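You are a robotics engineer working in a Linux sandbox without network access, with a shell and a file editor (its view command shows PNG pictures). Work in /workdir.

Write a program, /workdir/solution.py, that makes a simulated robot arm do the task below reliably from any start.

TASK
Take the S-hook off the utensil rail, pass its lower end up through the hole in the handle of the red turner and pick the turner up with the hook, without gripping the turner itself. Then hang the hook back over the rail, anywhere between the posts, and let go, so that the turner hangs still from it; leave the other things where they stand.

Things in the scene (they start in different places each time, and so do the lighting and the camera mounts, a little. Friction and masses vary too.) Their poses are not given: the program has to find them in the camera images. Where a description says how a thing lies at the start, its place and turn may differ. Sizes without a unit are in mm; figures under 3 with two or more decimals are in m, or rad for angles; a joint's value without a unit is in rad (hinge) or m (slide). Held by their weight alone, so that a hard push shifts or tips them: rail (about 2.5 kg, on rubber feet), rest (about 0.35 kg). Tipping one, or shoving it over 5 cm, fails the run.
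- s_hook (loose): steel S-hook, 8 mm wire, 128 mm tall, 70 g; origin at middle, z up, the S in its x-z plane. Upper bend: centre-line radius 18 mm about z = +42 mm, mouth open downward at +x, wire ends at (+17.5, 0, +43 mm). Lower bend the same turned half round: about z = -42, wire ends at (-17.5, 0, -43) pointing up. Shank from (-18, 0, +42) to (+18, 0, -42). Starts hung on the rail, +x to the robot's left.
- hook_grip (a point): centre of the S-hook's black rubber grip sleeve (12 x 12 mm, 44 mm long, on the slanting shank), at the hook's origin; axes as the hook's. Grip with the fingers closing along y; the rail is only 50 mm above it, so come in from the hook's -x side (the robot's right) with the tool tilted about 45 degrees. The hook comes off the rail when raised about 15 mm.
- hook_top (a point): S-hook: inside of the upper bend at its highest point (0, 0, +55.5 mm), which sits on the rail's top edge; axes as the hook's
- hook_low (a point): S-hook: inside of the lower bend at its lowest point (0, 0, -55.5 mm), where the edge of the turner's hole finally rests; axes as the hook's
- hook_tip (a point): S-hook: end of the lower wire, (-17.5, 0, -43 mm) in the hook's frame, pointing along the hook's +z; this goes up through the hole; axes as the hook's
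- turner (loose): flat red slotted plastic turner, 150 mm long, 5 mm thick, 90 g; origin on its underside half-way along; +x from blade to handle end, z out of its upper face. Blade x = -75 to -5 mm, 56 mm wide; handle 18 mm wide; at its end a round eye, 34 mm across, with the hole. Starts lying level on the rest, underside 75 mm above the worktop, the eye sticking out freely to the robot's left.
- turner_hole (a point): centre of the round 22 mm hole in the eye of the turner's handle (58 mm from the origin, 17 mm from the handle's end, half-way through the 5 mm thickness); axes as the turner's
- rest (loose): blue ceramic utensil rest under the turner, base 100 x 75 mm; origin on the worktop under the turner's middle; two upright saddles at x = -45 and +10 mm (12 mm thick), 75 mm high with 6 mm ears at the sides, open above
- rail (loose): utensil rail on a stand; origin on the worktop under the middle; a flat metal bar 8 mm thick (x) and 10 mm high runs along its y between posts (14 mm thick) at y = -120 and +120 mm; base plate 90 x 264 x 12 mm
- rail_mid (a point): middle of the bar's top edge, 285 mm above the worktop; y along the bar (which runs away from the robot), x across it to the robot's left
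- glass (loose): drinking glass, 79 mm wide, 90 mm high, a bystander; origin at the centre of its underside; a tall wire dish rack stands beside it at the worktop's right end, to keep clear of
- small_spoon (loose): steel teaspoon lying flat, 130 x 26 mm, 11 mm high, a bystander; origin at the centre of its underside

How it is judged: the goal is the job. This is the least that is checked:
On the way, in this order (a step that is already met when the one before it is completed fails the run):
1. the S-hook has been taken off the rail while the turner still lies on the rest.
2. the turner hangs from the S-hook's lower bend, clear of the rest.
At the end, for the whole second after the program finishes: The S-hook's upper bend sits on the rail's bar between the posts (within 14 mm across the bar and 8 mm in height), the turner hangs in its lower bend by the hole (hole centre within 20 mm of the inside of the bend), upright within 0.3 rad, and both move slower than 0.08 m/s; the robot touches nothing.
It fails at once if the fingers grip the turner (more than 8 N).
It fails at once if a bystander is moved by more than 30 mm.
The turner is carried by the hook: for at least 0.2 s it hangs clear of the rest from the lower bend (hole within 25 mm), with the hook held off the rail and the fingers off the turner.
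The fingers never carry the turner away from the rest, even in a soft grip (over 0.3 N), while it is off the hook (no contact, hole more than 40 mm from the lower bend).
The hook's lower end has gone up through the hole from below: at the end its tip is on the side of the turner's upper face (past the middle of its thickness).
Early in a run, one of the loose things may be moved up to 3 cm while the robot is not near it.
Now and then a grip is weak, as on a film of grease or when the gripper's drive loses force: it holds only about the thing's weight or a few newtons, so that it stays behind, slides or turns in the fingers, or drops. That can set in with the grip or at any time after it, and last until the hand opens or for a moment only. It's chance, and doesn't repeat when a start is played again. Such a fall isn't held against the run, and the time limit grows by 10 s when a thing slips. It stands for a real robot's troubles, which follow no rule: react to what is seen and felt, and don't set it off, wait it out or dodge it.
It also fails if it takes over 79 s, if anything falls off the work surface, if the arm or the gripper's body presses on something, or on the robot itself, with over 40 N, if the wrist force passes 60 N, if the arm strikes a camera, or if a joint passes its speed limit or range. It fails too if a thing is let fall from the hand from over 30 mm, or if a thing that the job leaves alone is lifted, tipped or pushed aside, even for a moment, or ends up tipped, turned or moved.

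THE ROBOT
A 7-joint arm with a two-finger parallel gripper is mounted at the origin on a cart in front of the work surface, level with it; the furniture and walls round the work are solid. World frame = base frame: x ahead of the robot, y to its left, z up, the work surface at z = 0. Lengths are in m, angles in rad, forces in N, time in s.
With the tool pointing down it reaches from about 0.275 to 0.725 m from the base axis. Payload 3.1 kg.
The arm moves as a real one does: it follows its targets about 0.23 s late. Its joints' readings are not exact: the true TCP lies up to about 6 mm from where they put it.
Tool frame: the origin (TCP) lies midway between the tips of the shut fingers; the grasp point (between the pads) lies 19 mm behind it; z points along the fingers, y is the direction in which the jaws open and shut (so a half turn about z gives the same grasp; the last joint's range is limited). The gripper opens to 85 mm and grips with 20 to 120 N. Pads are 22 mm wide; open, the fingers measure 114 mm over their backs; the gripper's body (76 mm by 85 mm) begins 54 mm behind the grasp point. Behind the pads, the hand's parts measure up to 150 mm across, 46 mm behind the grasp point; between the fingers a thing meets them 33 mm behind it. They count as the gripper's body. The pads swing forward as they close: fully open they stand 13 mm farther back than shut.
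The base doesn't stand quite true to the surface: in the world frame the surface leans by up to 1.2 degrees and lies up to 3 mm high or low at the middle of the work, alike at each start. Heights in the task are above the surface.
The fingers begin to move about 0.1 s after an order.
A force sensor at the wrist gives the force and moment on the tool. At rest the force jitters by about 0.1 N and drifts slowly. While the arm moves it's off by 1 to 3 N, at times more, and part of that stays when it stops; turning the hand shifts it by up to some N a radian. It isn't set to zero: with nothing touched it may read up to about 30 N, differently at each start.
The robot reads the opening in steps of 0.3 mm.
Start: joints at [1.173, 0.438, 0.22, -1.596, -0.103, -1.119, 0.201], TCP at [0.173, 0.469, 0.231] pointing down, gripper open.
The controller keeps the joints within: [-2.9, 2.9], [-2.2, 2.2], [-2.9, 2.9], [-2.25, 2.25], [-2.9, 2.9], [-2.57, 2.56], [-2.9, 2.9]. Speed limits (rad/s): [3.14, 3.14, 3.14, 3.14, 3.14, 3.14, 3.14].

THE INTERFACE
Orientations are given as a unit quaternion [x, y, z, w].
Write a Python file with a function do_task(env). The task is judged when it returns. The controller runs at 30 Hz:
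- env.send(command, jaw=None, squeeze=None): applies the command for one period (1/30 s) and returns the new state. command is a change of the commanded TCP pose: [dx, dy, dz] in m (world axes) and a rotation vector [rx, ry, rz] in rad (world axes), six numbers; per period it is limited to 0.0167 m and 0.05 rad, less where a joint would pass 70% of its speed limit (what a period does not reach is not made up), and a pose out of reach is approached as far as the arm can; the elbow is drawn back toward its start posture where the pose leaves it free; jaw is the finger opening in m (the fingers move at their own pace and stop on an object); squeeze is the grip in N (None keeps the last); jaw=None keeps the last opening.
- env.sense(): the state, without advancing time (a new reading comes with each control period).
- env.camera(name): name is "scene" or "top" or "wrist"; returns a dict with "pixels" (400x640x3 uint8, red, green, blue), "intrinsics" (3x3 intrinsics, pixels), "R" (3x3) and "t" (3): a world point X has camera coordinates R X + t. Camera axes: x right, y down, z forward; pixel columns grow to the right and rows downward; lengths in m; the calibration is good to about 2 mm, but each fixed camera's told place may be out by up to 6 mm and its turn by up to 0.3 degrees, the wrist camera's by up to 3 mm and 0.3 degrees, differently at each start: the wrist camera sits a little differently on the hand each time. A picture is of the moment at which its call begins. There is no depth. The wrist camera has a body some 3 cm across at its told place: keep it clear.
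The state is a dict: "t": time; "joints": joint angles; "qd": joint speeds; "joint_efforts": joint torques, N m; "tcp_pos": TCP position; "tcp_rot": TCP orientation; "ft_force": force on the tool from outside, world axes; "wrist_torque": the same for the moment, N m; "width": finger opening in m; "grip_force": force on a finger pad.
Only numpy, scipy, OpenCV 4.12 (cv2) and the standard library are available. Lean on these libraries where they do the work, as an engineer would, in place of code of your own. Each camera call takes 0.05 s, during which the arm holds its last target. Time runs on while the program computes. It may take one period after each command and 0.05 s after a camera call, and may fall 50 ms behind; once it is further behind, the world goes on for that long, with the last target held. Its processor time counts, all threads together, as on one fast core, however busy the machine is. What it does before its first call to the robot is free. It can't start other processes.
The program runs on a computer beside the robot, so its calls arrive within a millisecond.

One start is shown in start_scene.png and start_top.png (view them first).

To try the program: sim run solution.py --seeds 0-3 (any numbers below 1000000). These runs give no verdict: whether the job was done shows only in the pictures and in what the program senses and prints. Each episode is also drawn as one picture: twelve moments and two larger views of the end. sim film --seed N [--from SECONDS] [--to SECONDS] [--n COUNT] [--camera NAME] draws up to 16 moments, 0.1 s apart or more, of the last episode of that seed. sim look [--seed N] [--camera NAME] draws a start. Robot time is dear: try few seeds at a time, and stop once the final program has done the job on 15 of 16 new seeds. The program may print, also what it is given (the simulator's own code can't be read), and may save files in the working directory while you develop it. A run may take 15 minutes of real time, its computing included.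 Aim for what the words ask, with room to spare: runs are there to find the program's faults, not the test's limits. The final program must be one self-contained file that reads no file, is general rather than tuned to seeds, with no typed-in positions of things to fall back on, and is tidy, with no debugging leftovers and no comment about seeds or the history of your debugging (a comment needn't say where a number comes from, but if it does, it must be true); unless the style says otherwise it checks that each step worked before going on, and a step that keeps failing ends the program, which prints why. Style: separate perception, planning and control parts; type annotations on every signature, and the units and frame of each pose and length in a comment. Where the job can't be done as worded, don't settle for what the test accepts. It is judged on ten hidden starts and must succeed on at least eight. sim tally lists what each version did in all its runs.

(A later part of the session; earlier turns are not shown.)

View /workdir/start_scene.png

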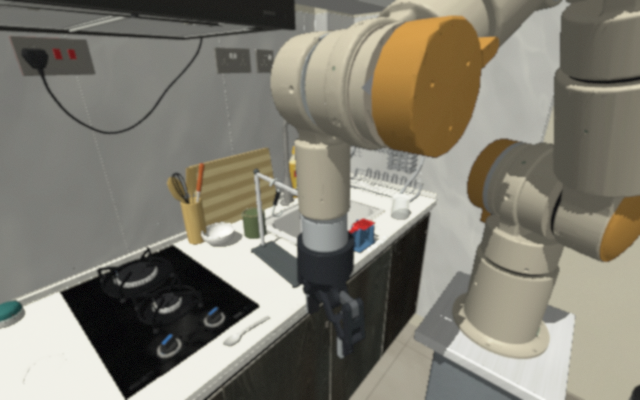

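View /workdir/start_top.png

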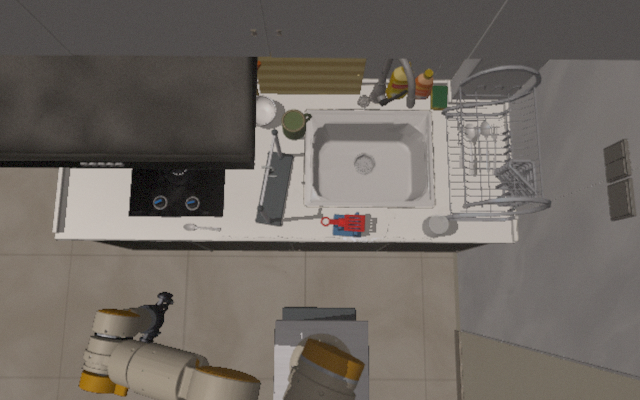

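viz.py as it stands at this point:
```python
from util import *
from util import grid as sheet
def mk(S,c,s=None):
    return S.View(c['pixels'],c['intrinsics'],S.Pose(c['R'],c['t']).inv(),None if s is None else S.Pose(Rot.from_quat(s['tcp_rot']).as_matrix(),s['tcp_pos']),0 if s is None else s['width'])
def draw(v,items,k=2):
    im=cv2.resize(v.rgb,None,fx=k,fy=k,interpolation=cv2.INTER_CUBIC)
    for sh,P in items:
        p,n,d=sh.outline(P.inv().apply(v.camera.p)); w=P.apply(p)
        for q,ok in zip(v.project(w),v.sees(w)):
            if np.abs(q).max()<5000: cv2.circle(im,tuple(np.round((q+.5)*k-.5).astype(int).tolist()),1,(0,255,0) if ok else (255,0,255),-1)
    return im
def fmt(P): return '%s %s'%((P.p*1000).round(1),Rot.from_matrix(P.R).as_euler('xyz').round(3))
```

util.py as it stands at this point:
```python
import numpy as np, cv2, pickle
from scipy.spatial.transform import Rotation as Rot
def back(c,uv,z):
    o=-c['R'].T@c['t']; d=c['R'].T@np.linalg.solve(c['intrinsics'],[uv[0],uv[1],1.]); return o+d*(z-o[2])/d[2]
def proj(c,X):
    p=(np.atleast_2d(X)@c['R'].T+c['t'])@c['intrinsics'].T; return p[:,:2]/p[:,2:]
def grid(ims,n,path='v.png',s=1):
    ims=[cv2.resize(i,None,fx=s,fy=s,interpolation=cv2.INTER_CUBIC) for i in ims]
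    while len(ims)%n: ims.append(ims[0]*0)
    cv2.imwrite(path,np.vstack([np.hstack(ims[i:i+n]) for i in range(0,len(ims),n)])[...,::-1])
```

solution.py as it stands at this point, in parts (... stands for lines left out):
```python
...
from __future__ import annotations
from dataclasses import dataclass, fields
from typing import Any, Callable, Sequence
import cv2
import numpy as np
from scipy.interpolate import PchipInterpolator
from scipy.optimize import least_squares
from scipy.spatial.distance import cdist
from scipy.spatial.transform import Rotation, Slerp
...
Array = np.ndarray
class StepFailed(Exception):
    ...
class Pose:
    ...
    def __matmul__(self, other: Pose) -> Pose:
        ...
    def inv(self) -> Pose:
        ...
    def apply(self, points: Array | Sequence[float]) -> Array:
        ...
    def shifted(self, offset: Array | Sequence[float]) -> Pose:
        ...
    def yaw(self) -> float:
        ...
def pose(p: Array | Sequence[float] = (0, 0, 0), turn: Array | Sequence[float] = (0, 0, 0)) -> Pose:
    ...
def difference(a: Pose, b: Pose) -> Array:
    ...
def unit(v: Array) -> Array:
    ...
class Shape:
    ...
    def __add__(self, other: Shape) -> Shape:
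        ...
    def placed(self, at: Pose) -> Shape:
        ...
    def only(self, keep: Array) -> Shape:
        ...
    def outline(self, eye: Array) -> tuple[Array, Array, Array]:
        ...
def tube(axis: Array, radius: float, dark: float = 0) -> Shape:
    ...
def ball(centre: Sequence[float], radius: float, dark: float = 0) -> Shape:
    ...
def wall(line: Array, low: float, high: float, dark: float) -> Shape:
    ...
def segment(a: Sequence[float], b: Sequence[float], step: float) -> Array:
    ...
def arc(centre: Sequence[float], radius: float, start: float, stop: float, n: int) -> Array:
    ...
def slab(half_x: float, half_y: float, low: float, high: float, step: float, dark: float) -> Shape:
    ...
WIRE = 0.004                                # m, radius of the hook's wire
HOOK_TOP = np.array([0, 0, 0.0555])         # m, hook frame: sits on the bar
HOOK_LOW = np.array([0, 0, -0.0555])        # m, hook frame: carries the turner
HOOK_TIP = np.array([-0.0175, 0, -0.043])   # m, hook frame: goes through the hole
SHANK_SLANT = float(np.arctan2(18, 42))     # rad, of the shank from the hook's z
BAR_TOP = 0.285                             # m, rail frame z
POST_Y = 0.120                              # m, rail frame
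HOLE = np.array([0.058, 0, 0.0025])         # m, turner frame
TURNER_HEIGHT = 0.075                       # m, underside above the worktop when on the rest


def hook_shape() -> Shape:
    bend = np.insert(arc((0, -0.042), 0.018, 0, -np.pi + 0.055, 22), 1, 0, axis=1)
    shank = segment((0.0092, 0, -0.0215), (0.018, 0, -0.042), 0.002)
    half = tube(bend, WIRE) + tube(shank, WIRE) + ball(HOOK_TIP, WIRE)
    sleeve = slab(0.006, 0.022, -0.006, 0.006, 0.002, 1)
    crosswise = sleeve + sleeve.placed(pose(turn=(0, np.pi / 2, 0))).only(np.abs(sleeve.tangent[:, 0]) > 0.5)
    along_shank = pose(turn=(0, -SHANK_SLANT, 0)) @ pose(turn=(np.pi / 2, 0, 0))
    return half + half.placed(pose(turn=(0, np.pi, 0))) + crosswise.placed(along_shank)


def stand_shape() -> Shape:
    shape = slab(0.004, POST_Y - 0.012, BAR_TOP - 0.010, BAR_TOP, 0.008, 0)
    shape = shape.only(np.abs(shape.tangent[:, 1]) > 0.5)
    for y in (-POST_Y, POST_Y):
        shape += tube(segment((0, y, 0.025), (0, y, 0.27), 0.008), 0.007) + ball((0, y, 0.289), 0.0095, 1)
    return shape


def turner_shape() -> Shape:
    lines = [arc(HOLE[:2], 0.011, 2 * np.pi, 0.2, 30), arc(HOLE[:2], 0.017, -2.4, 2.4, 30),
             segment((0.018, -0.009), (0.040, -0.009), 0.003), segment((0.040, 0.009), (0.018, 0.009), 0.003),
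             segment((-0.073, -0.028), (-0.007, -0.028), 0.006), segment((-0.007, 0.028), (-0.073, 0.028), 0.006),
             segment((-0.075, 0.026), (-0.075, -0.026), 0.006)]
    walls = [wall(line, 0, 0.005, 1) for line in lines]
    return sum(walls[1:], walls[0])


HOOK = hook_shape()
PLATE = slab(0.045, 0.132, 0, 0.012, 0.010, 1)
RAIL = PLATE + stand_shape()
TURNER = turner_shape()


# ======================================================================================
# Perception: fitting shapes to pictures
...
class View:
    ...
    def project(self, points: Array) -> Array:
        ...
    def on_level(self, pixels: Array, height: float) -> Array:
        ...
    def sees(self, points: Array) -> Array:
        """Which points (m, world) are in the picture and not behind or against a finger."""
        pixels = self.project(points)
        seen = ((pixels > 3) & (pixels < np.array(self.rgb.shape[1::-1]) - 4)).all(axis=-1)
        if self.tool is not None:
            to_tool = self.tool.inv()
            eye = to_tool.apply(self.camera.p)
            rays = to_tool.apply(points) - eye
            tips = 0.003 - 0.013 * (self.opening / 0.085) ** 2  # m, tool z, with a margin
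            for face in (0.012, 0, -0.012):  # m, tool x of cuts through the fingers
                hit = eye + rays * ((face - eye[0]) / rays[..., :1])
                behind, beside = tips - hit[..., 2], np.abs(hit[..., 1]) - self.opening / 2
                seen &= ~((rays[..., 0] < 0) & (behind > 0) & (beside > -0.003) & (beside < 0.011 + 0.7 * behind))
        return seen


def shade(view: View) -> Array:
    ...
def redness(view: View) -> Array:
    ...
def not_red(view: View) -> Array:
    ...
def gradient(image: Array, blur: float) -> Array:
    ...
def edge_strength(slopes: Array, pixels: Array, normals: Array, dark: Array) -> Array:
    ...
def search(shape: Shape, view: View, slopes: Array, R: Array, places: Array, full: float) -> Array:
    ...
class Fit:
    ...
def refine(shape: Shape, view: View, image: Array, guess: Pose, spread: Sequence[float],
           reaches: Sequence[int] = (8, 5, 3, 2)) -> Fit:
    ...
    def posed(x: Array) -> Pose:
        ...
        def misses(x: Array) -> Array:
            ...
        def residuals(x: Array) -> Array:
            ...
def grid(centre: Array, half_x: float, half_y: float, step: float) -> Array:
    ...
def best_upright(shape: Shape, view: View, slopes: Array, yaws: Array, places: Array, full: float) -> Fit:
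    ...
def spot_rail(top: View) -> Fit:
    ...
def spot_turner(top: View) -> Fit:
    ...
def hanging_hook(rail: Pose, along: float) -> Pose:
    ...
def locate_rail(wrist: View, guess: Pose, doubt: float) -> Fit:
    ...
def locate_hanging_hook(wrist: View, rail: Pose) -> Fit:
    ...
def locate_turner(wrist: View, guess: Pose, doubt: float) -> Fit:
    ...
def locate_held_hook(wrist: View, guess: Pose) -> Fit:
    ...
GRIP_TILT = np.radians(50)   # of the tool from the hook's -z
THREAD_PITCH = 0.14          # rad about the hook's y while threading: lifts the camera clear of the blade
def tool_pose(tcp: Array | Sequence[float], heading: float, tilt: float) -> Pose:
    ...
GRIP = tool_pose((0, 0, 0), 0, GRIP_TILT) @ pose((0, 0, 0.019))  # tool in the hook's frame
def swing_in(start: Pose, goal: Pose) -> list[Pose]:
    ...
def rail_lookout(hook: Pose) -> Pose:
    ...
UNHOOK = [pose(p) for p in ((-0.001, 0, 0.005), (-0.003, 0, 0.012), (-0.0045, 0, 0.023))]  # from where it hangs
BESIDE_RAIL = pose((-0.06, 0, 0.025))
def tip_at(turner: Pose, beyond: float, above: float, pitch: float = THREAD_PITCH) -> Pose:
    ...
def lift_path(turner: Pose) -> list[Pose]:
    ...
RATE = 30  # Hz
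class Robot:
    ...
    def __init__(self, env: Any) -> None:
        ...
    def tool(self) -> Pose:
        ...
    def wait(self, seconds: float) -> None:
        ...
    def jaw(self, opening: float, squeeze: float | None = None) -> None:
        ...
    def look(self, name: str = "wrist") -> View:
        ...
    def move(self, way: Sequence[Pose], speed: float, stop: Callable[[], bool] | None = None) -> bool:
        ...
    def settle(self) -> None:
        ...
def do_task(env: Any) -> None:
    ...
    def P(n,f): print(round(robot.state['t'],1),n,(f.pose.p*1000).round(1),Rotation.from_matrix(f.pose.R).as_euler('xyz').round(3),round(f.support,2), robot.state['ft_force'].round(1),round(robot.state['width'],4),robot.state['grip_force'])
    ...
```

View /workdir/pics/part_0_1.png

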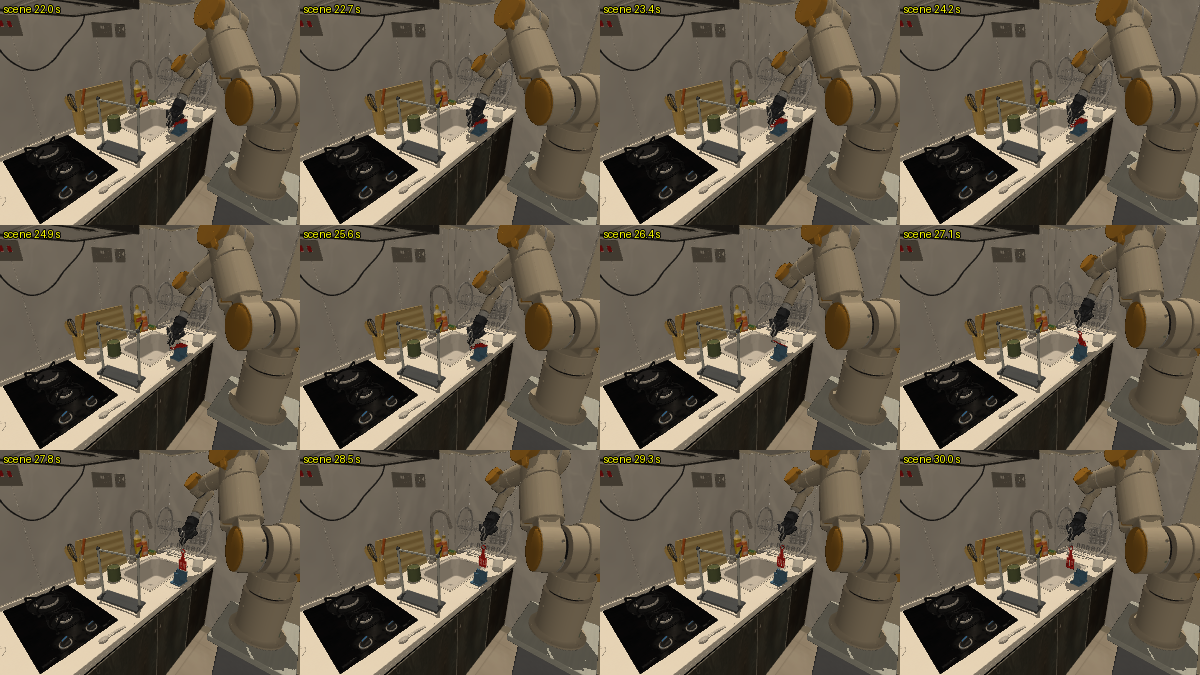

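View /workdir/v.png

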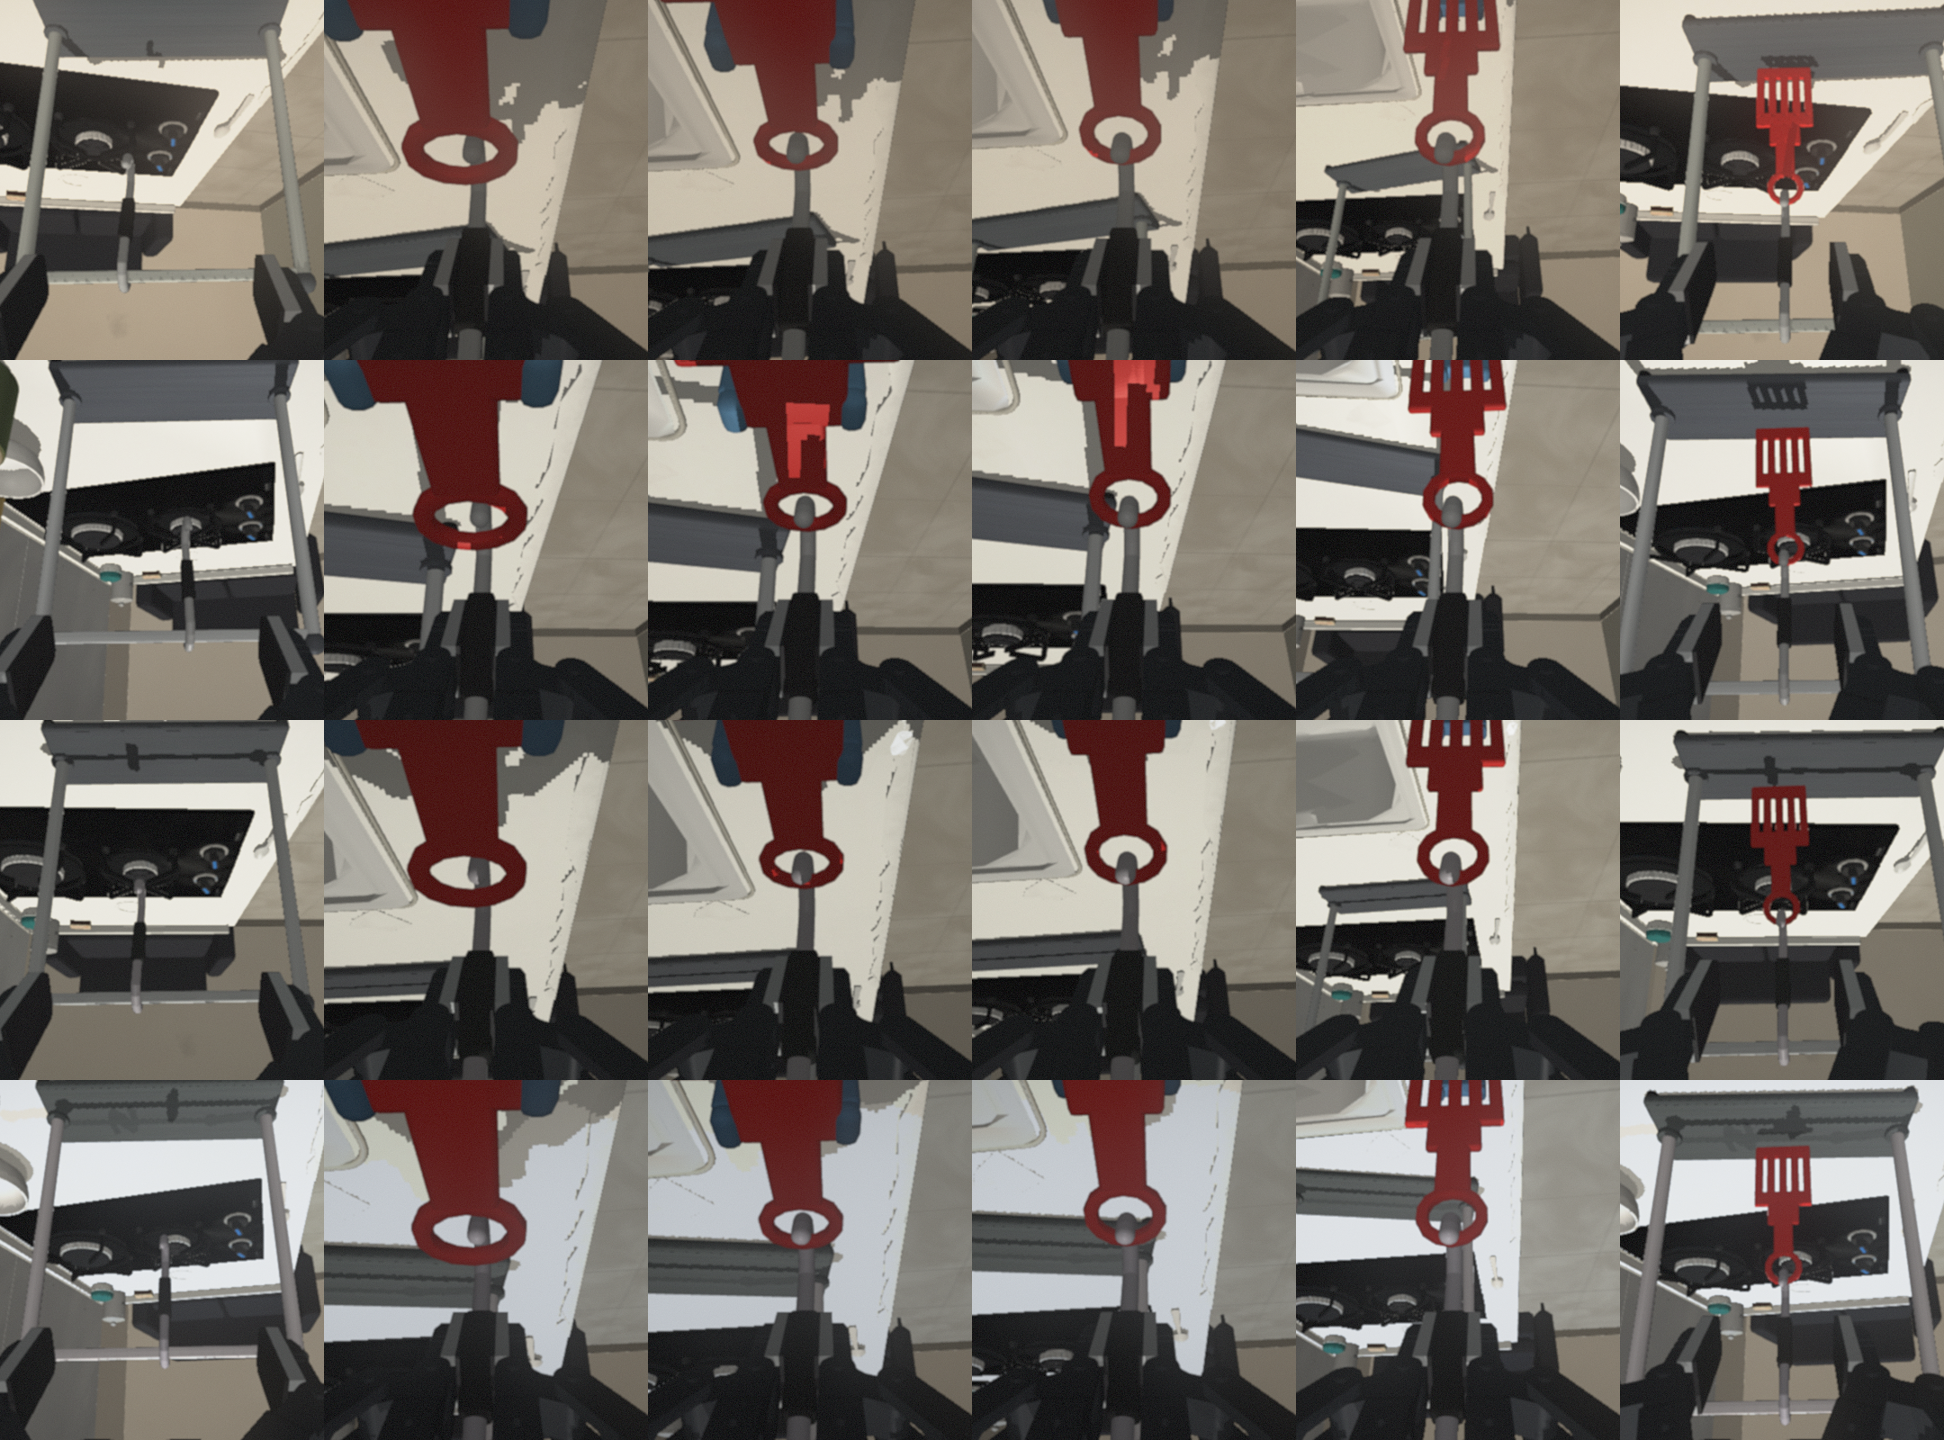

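```bash
cd /workdir; python3 - <<'E'
s=open('p1.py').read()
a=s.index("def hook_shape"); b=s.index("def stand_shape")
s=s[:a]+'''SHANK = pose(turn=(0, -SHANK_SLANT, 0))     # hook frame; z runs up the shank


def sleeve_ends_shape() -> Shape:
    """Where the black sleeve ends against the wire, as seen from the hook's -x side."""
    ends = []
    for x, z in ((-0.0053, -0.0215), (-0.0036, 0.022)):  # m, shank frame
        line = segment((x, -0.0025, z), (x, 0.0025, z), 0.0003)
        n = len(line)
        faces = np.tile([[-1, 0, z], [1, 0, z]], (n, 1, 1))
        ends.append(Shape(line, np.tile([0.0, 1, 0], (n, 1)), np.zeros(n), faces, np.ones(n)))
    return (ends[0] + ends[1]).placed(SHANK)


def hook_shape() -> Shape:
    bend = np.insert(arc((0, -0.042), 0.018, 0, -np.pi + 0.055, 22), 1, 0, axis=1)
    shank = segment((0.0095, 0, -0.0222), (0.018, 0, -0.042), 0.002)
    half = tube(bend, WIRE) + tube(shank, WIRE) + ball(HOOK_TIP, WIRE)
    sleeve = slab(0.0057, 0.020, -0.005, 0.005, 0.003, 1)
    sleeve = sleeve.only(np.abs(sleeve.tangent[:, 1]) > 0.5).placed(SHANK @ pose(turn=(np.pi / 2, 0, 0)))
    return half + half.placed(pose(turn=(0, np.pi, 0))) + sleeve + sleeve_ends_shape()


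'''+s[b:]
s=s.replace('''    lines = [arc(HOLE[:2], 0.011, 2 * np.pi, 0.2, 30), arc(HOLE[:2], 0.017, -2.4, 2.4, 30),
             segment((0.018, -0.009), (0.040, -0.009), 0.003), segment((0.040, 0.009), (0.018, 0.009), 0.003),''','''    eye = tube(np.insert(arc(HOLE[:2], 0.0138, -2.3, 2.3, 40), 2, HOLE[2], axis=1), 0.003, 1)
    lines = [arc(HOLE[:2], 0.0105, 3.8, 2.5, 8),
             segment((0.018, -0.009), (0.040, -0.009), 0.003), segment((0.040, 0.009), (0.018, 0.009), 0.003),''')
s=s.replace('''    walls = [wall(line, 0, 0.005, 1) for line in lines]
    return sum(walls[1:], walls[0])''','''    return sum((wall(line, 0, 0.005, 1) for line in lines), eye)''')
s=s.replace("HOOK = hook_shape()","HOOK = hook_shape()\nSLEEVE_ENDS = sleeve_ends_shape()")
s=s.replace("(beside > -0.003) & (beside < 0.011 + 0.7 * behind))","(beside > inner) & (beside < 0.011 + 0.7 * behind))")
s=s.replace("            for face in (0.012, 0,","            inner = max(-0.003, 0.009 - self.opening / 2)       # m; leaves a held hook in sight\n            for face in (0.012, 0,")
open('p1.py','w').write(s)
E
cat p1.py p2.py > solution.py
cat > t4.py <<'E'
from viz import *
import solution as S, glob
ims=[]
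for f in sorted(glob.glob('data/run_*')):
    log,sh=pickle.load(open(f,'rb')); print(f)
    V=[mk(S,c,s if n=='wrist' else None) for n,s,c in sh]
    r=S.locate_rail(V[1],S.spot_rail(V[0]).pose,.04).pose; h=S.locate_hanging_hook(V[1],r); print('far ',fmt(h.pose),round(h.support,2))
    for i in (2,3):
        h=S.refine(S.HOOK,V[i],S.shade(V[i]),h.pose,(.001,.003,.003,.03,.015,.08),(8,5,3,2)); print('near',fmt(h.pose),round(h.support,2))
    ims.append(draw(V[3],[(S.HOOK,h.pose)],3)[:,750:1050])
    v=V[4]; g=S.refine(S.HOOK,v,S.shade(v),S.pose(h.pose.p,(0,0,r.yaw)),(.001,.003,.002,.005,.01,.005),(12,8,5,3,2)); held=v.tool.inv()@g.pose
    print('held',fmt(S.GRIP@held),round(g.support,2))
    for i in range(4,15):
        v=V[i]; g=S.refine(S.HOOK,v,S.shade(v),v.tool@held,(.005,.0002,.005,.001,.1,.001),(5,3,2))
        P=v.tool@held
        print('   ',i,fmt(held.inv()@v.tool.inv()@g.pose),round(g.support,2),S.search(S.SLEEVE_ENDS,v,S.gradient(S.shade(v),1.5),P.R,P.p[None],5).round(2))
    t=S.spot_turner(V[0]).pose
    for i in (6,7):
        t=S.locate_turner(V[i],t,.04); print('turner',fmt(t.pose),round(t.support,2)); t=t.pose
    ims.append(draw(V[7],[(S.HOOK,V[7].tool@held),(S.TURNER,t)],3)[:,680:980])
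sheet(ims[:6],6)
E
python3 t4.py
```

View /workdir/v.png

```text
data/run_1116530410.pkl
far  [662.  237.7 233.2] [-0.016 -0.023  1.604] 0.75
near [661.  237.2 234.9] [-0.02  -0.022  1.609] 0.69
near [660.4 237.2 235.4] [-0.026 -0.027  1.634] 0.59
held [-2.5  0.7  1.4] [-0.001  0.003  0.   ] 0.67
    4 [ 0.1 -0.  -0. ] [-0.     0.003  0.   ] 0.66 [0.98]
    5 [-0.7  0.   0. ] [-0.    -0.007  0.   ] 0.68 [0.98]
    6 [-0.9 -0.   0.3] [-0.    -0.025  0.   ] 0.68 [0.95]
    7 [ 0.9 -0.1  0.1] [-0.    -0.003  0.   ] 0.6 [0.96]
    8 [0.8 0.  0.1] [ 0.    -0.003  0.   ] 0.43 [0.96]
    9 [ 0.8 -0.   0.1] [-0.    -0.001  0.   ] 0.7 [0.96]
    10 [-0.2  0.   0.2] [-0.    -0.014  0.   ] 0.64 [0.97]
    11 [-1.5 -0.1  0.3] [-0.    -0.031  0.   ] 0.63 [0.97]
    12 [-0.6 -0.   0.1] [-0.    -0.012  0.   ] 0.66 [0.98]
    13 [-1.9  0.   0.2] [-0.    -0.024  0.   ] 0.67 [0.98]
    14 [ 0.3 -0.1 -0.1] [-0.     0.005  0.   ] 0.67 [0.98]
turner [ 475.3 -150.    73.1] [-1.000e-03 -4.000e-03  1.487e+00] 0.67
turner [ 475.6 -150.4   74.3] [-0.007 -0.002  1.506] 0.69
data/run_1896147771.pkl
far  [610.  171.6 232.4] [-0.01  -0.029  1.286] 0.73
near [609.7 170.9 233.8] [-0.014 -0.019  1.292] 0.79
near [609.2 170.4 234.6] [-0.013 -0.023  1.279] 0.68
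held [-0.4  1.1  1.8] [ 0.    -0.007  0.002] 0.69
    4 [-2.1  0.1  0.2] [ 0.    -0.035 -0.   ] 0.73 [0.99]
    5 [-1.4  0.   0.2] [-0.    -0.031 -0.   ] 0.72 [0.99]
    6 [ 0.8 -0.  -0.1] [ 0.    -0.005 -0.   ] 0.73 [0.97]
    7 [ 1.3 -0.  -0.1] [-0. -0. -0.] 0.61 [0.98]
    8 [-1.8 -0.   0.3] [-0.    -0.034  0.   ] 0.46 [0.99]
    9 [ 0.6 -0.  -0. ] [ 0.    -0.009 -0.   ] 0.69 [0.98]
    10 [ 1.4 -0.  -0.2] [ 0.     0.003 -0.   ] 0.72 [0.98]
    11 [ 0.7 -0.  -0. ] [-0.    -0.007 -0.   ] 0.72 [0.99]
    12 [-2.2  0.   0.3] [-0.    -0.038 -0.   ] 0.67 [0.99]
    13 [-2.1  0.   0.2] [ 0.    -0.039 -0.   ] 0.66 [0.99]
    14 [-3.6  0.1  0.4] [ 0.    -0.058 -0.   ] 0.67 [0.99]
turner [476.2 -34.8  73.8] [-1.000e-03 -2.000e-03  1.633e+00] 0.5
turner [475.3 -35.4  75.5] [-5.000e-03 -1.000e-03  1.622e+00] 0.66
data/run_2087473399.pkl
far  [642.8 244.7 234.8] [-0.022 -0.033  1.8  ] 0.78
near [642.1 244.8 235.4] [-0.015 -0.04   1.783] 0.75
near [641.6 244.6 235.7] [-0.025 -0.045  1.807] 0.76
held [ 0.5 -1.4 -0.7] [-0.008 -0.009  0.003] 0.71
    4 [ 0.9 -0.  -0.1] [-0.     0.006  0.   ] 0.68 [0.98]
    5 [ 1.   0.  -0.2] [-0.     0.003  0.   ] 0.69 [0.98]
    6 [ 0.5 -0.   0.1] [-0.   -0.01  0.  ] 0.62 [0.95]
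    7 [ 1.1 -0.   0.1] [-0.    -0.003  0.   ] 0.6 [0.94]
    8 [0.9 0.  0.1] [ 0.    -0.004  0.   ] 0.45 [0.94]
    9 [0.6 0.  0.2] [-0.    -0.009  0.   ] 0.63 [0.94]
    10 [ 1.1 -0.   0.1] [-0.    -0.001  0.   ] 0.56 [0.95]
    11 [ 0.6 -0.1  0.1] [-0.    -0.007  0.   ] 0.62 [0.96]
    12 [-0.1  0.   0. ] [-0.    -0.009  0.   ] 0.7 [0.98]
    13 [ 1.  -0.  -0.1] [-0.     0.007  0.   ] 0.69 [0.98]
    14 [ 0.9  0.  -0.1] [-0.     0.006  0.   ] 0.69 [0.97]
turner [ 477.9 -129.5   76.2] [ 1.000e-03 -2.000e-03  1.529e+00] 0.9
turner [ 477.3 -128.8   75.4] [-1.000e-02  1.000e-03  1.524e+00] 0.79
data/run_54799587.pkl
far  [613.7 178.1 229.3] [-0.022 -0.015  1.357] 0.81
near [613.2 178.1 230.8] [-0.02  -0.014  1.356] 0.74
near [612.7 177.6 231.4] [-0.019 -0.014  1.35 ] 0.66
held [-2.1  0.6  1.5] [-0.002 -0.002  0.   ] 0.65
    4 [-3.2  0.   0.4] [-0.    -0.049  0.   ] 0.66 [0.96]
    5 [-2.9  0.   0.4] [-0.   -0.04  0.  ] 0.63 [0.96]
    6 [-2.6 -0.   0.4] [-0.    -0.039  0.   ] 0.62 [0.9]
    7 [ 0.6 -0.   0. ] [-0.  0.  0.] 0.56 [0.93]
    8 [-0.3  0.1  0.1] [-0.    -0.007  0.   ] 0.36 [0.95]
    9 [ 0.5 -0.   0. ] [-0.     0.001  0.   ] 0.63 [0.93]
    10 [-0.1  0.2  0.1] [ 0.    -0.008  0.   ] 0.62 [0.93]
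    11 [-1.1  0.1  0.2] [ 0.    -0.019  0.   ] 0.58 [0.96]
    12 [-2.6  0.   0.3] [-0.    -0.038  0.   ] 0.66 [0.96]
    13 [-2.5  0.1  0.3] [-0.    -0.039  0.   ] 0.63 [0.96]
    14 [-2.3  0.   0.3] [-0.    -0.034  0.   ] 0.68 [0.96]
turner [479.3 -36.9  72.3] [-3.000e-03 -1.000e-03  1.481e+00] 0.64
turner [479.1 -37.4  73.1] [-0.011 -0.002  1.491] 0.78
data/run_873771361.pkl
far  [623.3 232.2 233.5] [-0.02  -0.019  1.222] 0.82
near [622.2 231.7 235.1] [-0.021 -0.01   1.209] 0.73
near [621.2 231.7 236. ] [-0.031 -0.013  1.213] 0.71
held [-0.3  1.6  3.5] [-0.    -0.001  0.001] 0.66
    4 [-2.6  0.1  0.3] [ 0.    -0.034 -0.   ] 0.71 [0.99]
    5 [-5.2  0.1  0.5] [ 0.    -0.071 -0.   ] 0.73 [0.99]
    6 [-1.1  0.   0.2] [ 0.    -0.016 -0.   ] 0.78 [0.97]
    7 [0.5 0.  0. ] [-0.     0.006 -0.   ] 0.62 [0.97]
    8 [0.7 0.  0. ] [ 0.     0.007 -0.   ] 0.48 [0.98]
    9 [ 0.7 -0.  -0. ] [-0.     0.007 -0.   ] 0.71 [0.97]
    10 [-1.8 -0.   0.2] [ 0.    -0.027  0.   ] 0.71 [0.98]
    11 [-2.1 -0.   0.3] [-0.   -0.03  0.  ] 0.63 [0.98]
    12 [-4.3  0.   0.5] [ 0.    -0.055  0.   ] 0.66 [0.99]
    13 [-3.1  0.1  0.3] [ 0.    -0.041 -0.   ] 0.66 [0.99]
    14 [-3.7  0.   0.4] [ 0.   -0.05  0.  ] 0.62 [0.99]
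turner [ 487.7 -105.4   73.9] [-1.000e-03 -3.000e-03  1.563e+00] 0.62
turner [ 487.3 -106.8   75.8] [-0.009 -0.005  1.57 ] 0.78
```

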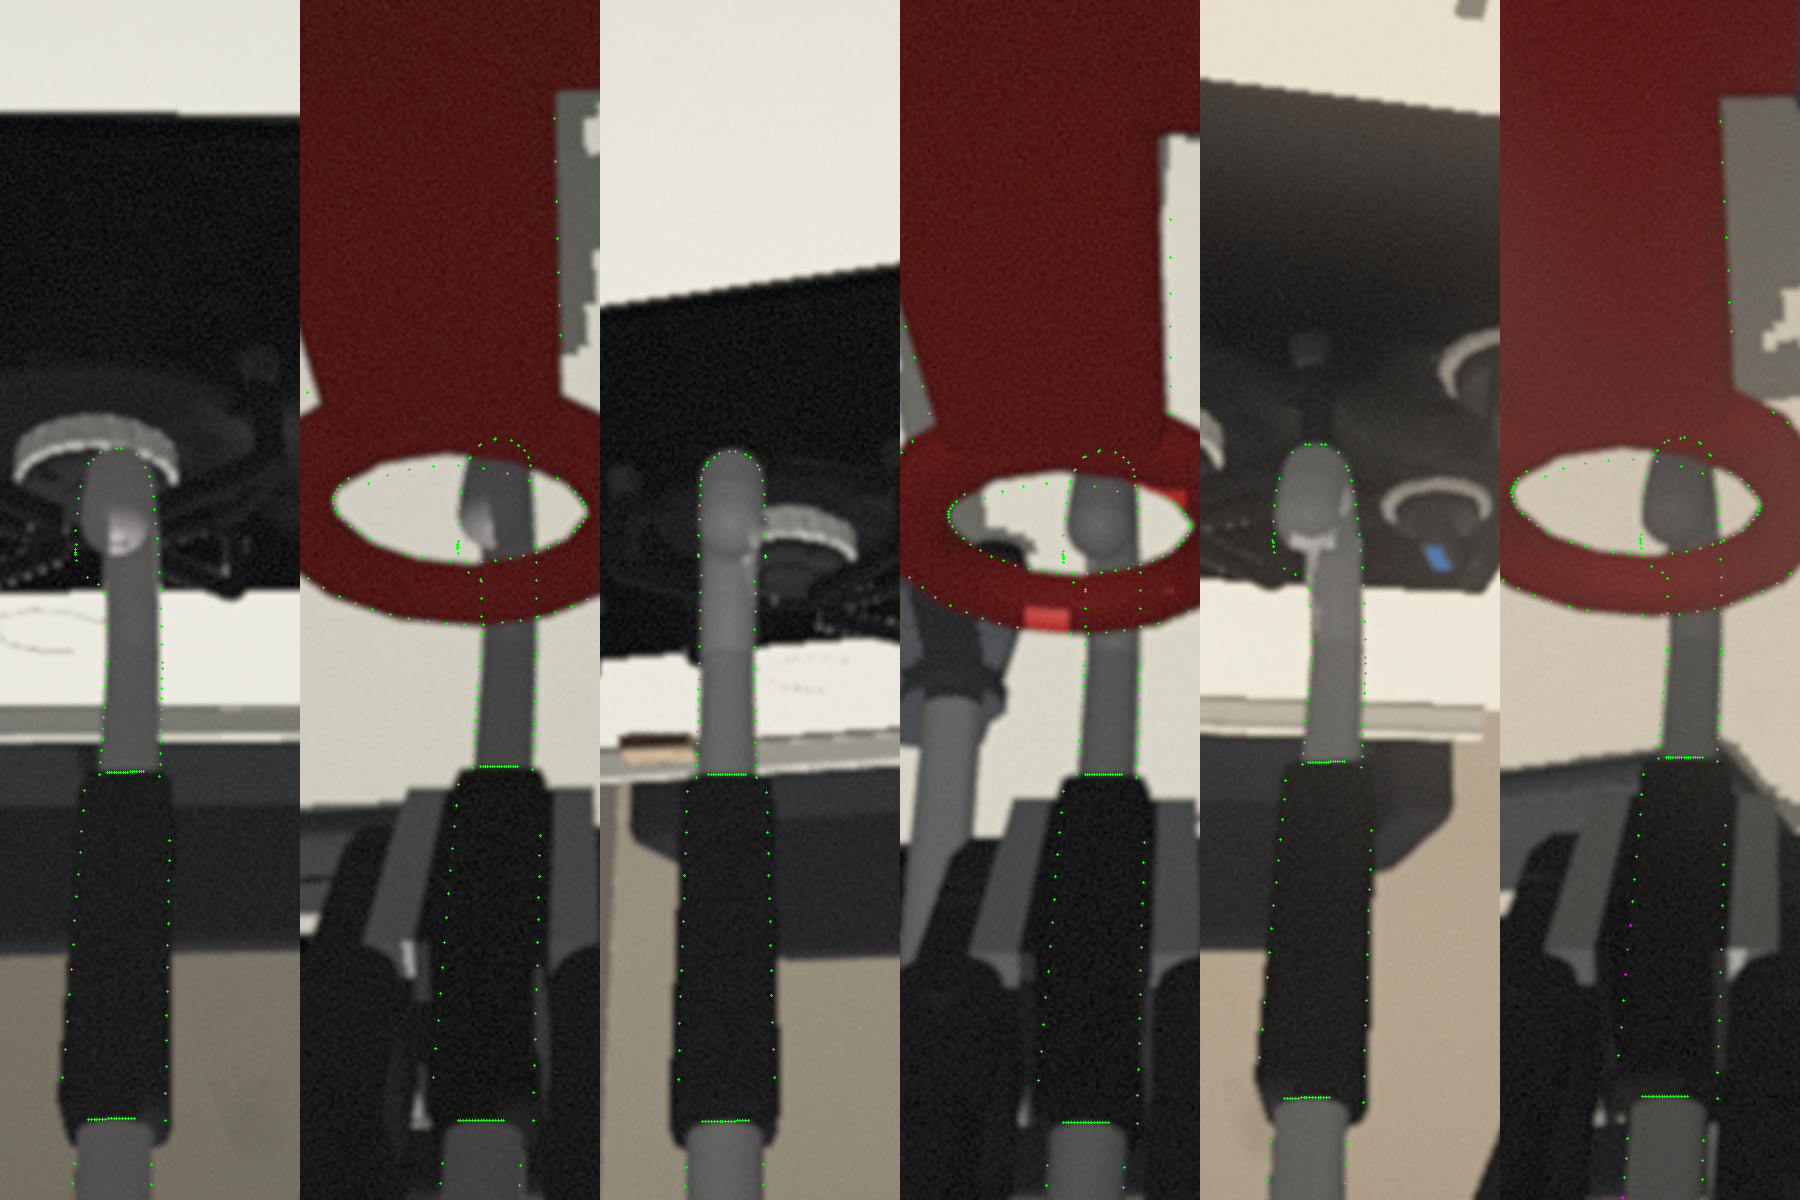

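```bash
cd /workdir; cat > kin.py <<'E'
from util import *
import glob
from scipy.optimize import least_squares
L=[]
for f in glob.glob('data/run_*'): L+=pickle.load(open(f,'rb'))[0][::15]
Q=np.array([s['joints'] for s in L]);P=np.array([s['tcp_pos'] for s in L]);Rt=Rot.from_quat([s['tcp_rot'] for s in L])
import itertools
best=[]
for sg in itertools.product((1,-1),repeat=3):
    R=Rot.identity(len(Q)); cols=[np.tile(np.eye(3),(len(Q),1,1))]
    for i in range(7):
        ax=np.array([0,0,1.]) if i%2==0 else np.array([0,sg[i//2],0.])
        R=R*Rot.from_rotvec(Q[:,i:i+1]*ax)
        if i in(1,3,5): cols.append(R.as_matrix())
        if i==2: R3=R.as_matrix()
        if i==4: R5=R.as_matrix()
    A=np.concatenate([c[:,:,2:] for c in cols]+[R3[:,:,:2],cols[2][:,:,:1],R5[:,:,1:2]],axis=2).reshape(-1,8)
    x,*_=np.linalg.lstsq(A,P.ravel(),rcond=None); best.append((np.abs(A@x-P.ravel()).max(),sg,x.round(4)))
print(min(best,key=lambda b:b[0]))
E
python3 kin.py
```

```text
(np.float64(0.05176715861929915), (1, -1, -1), array([ 0.3086,  0.5164,  0.3002,  0.396 ,  0.0335,  0.0011,  0.0287,
       -0.0678]))
```

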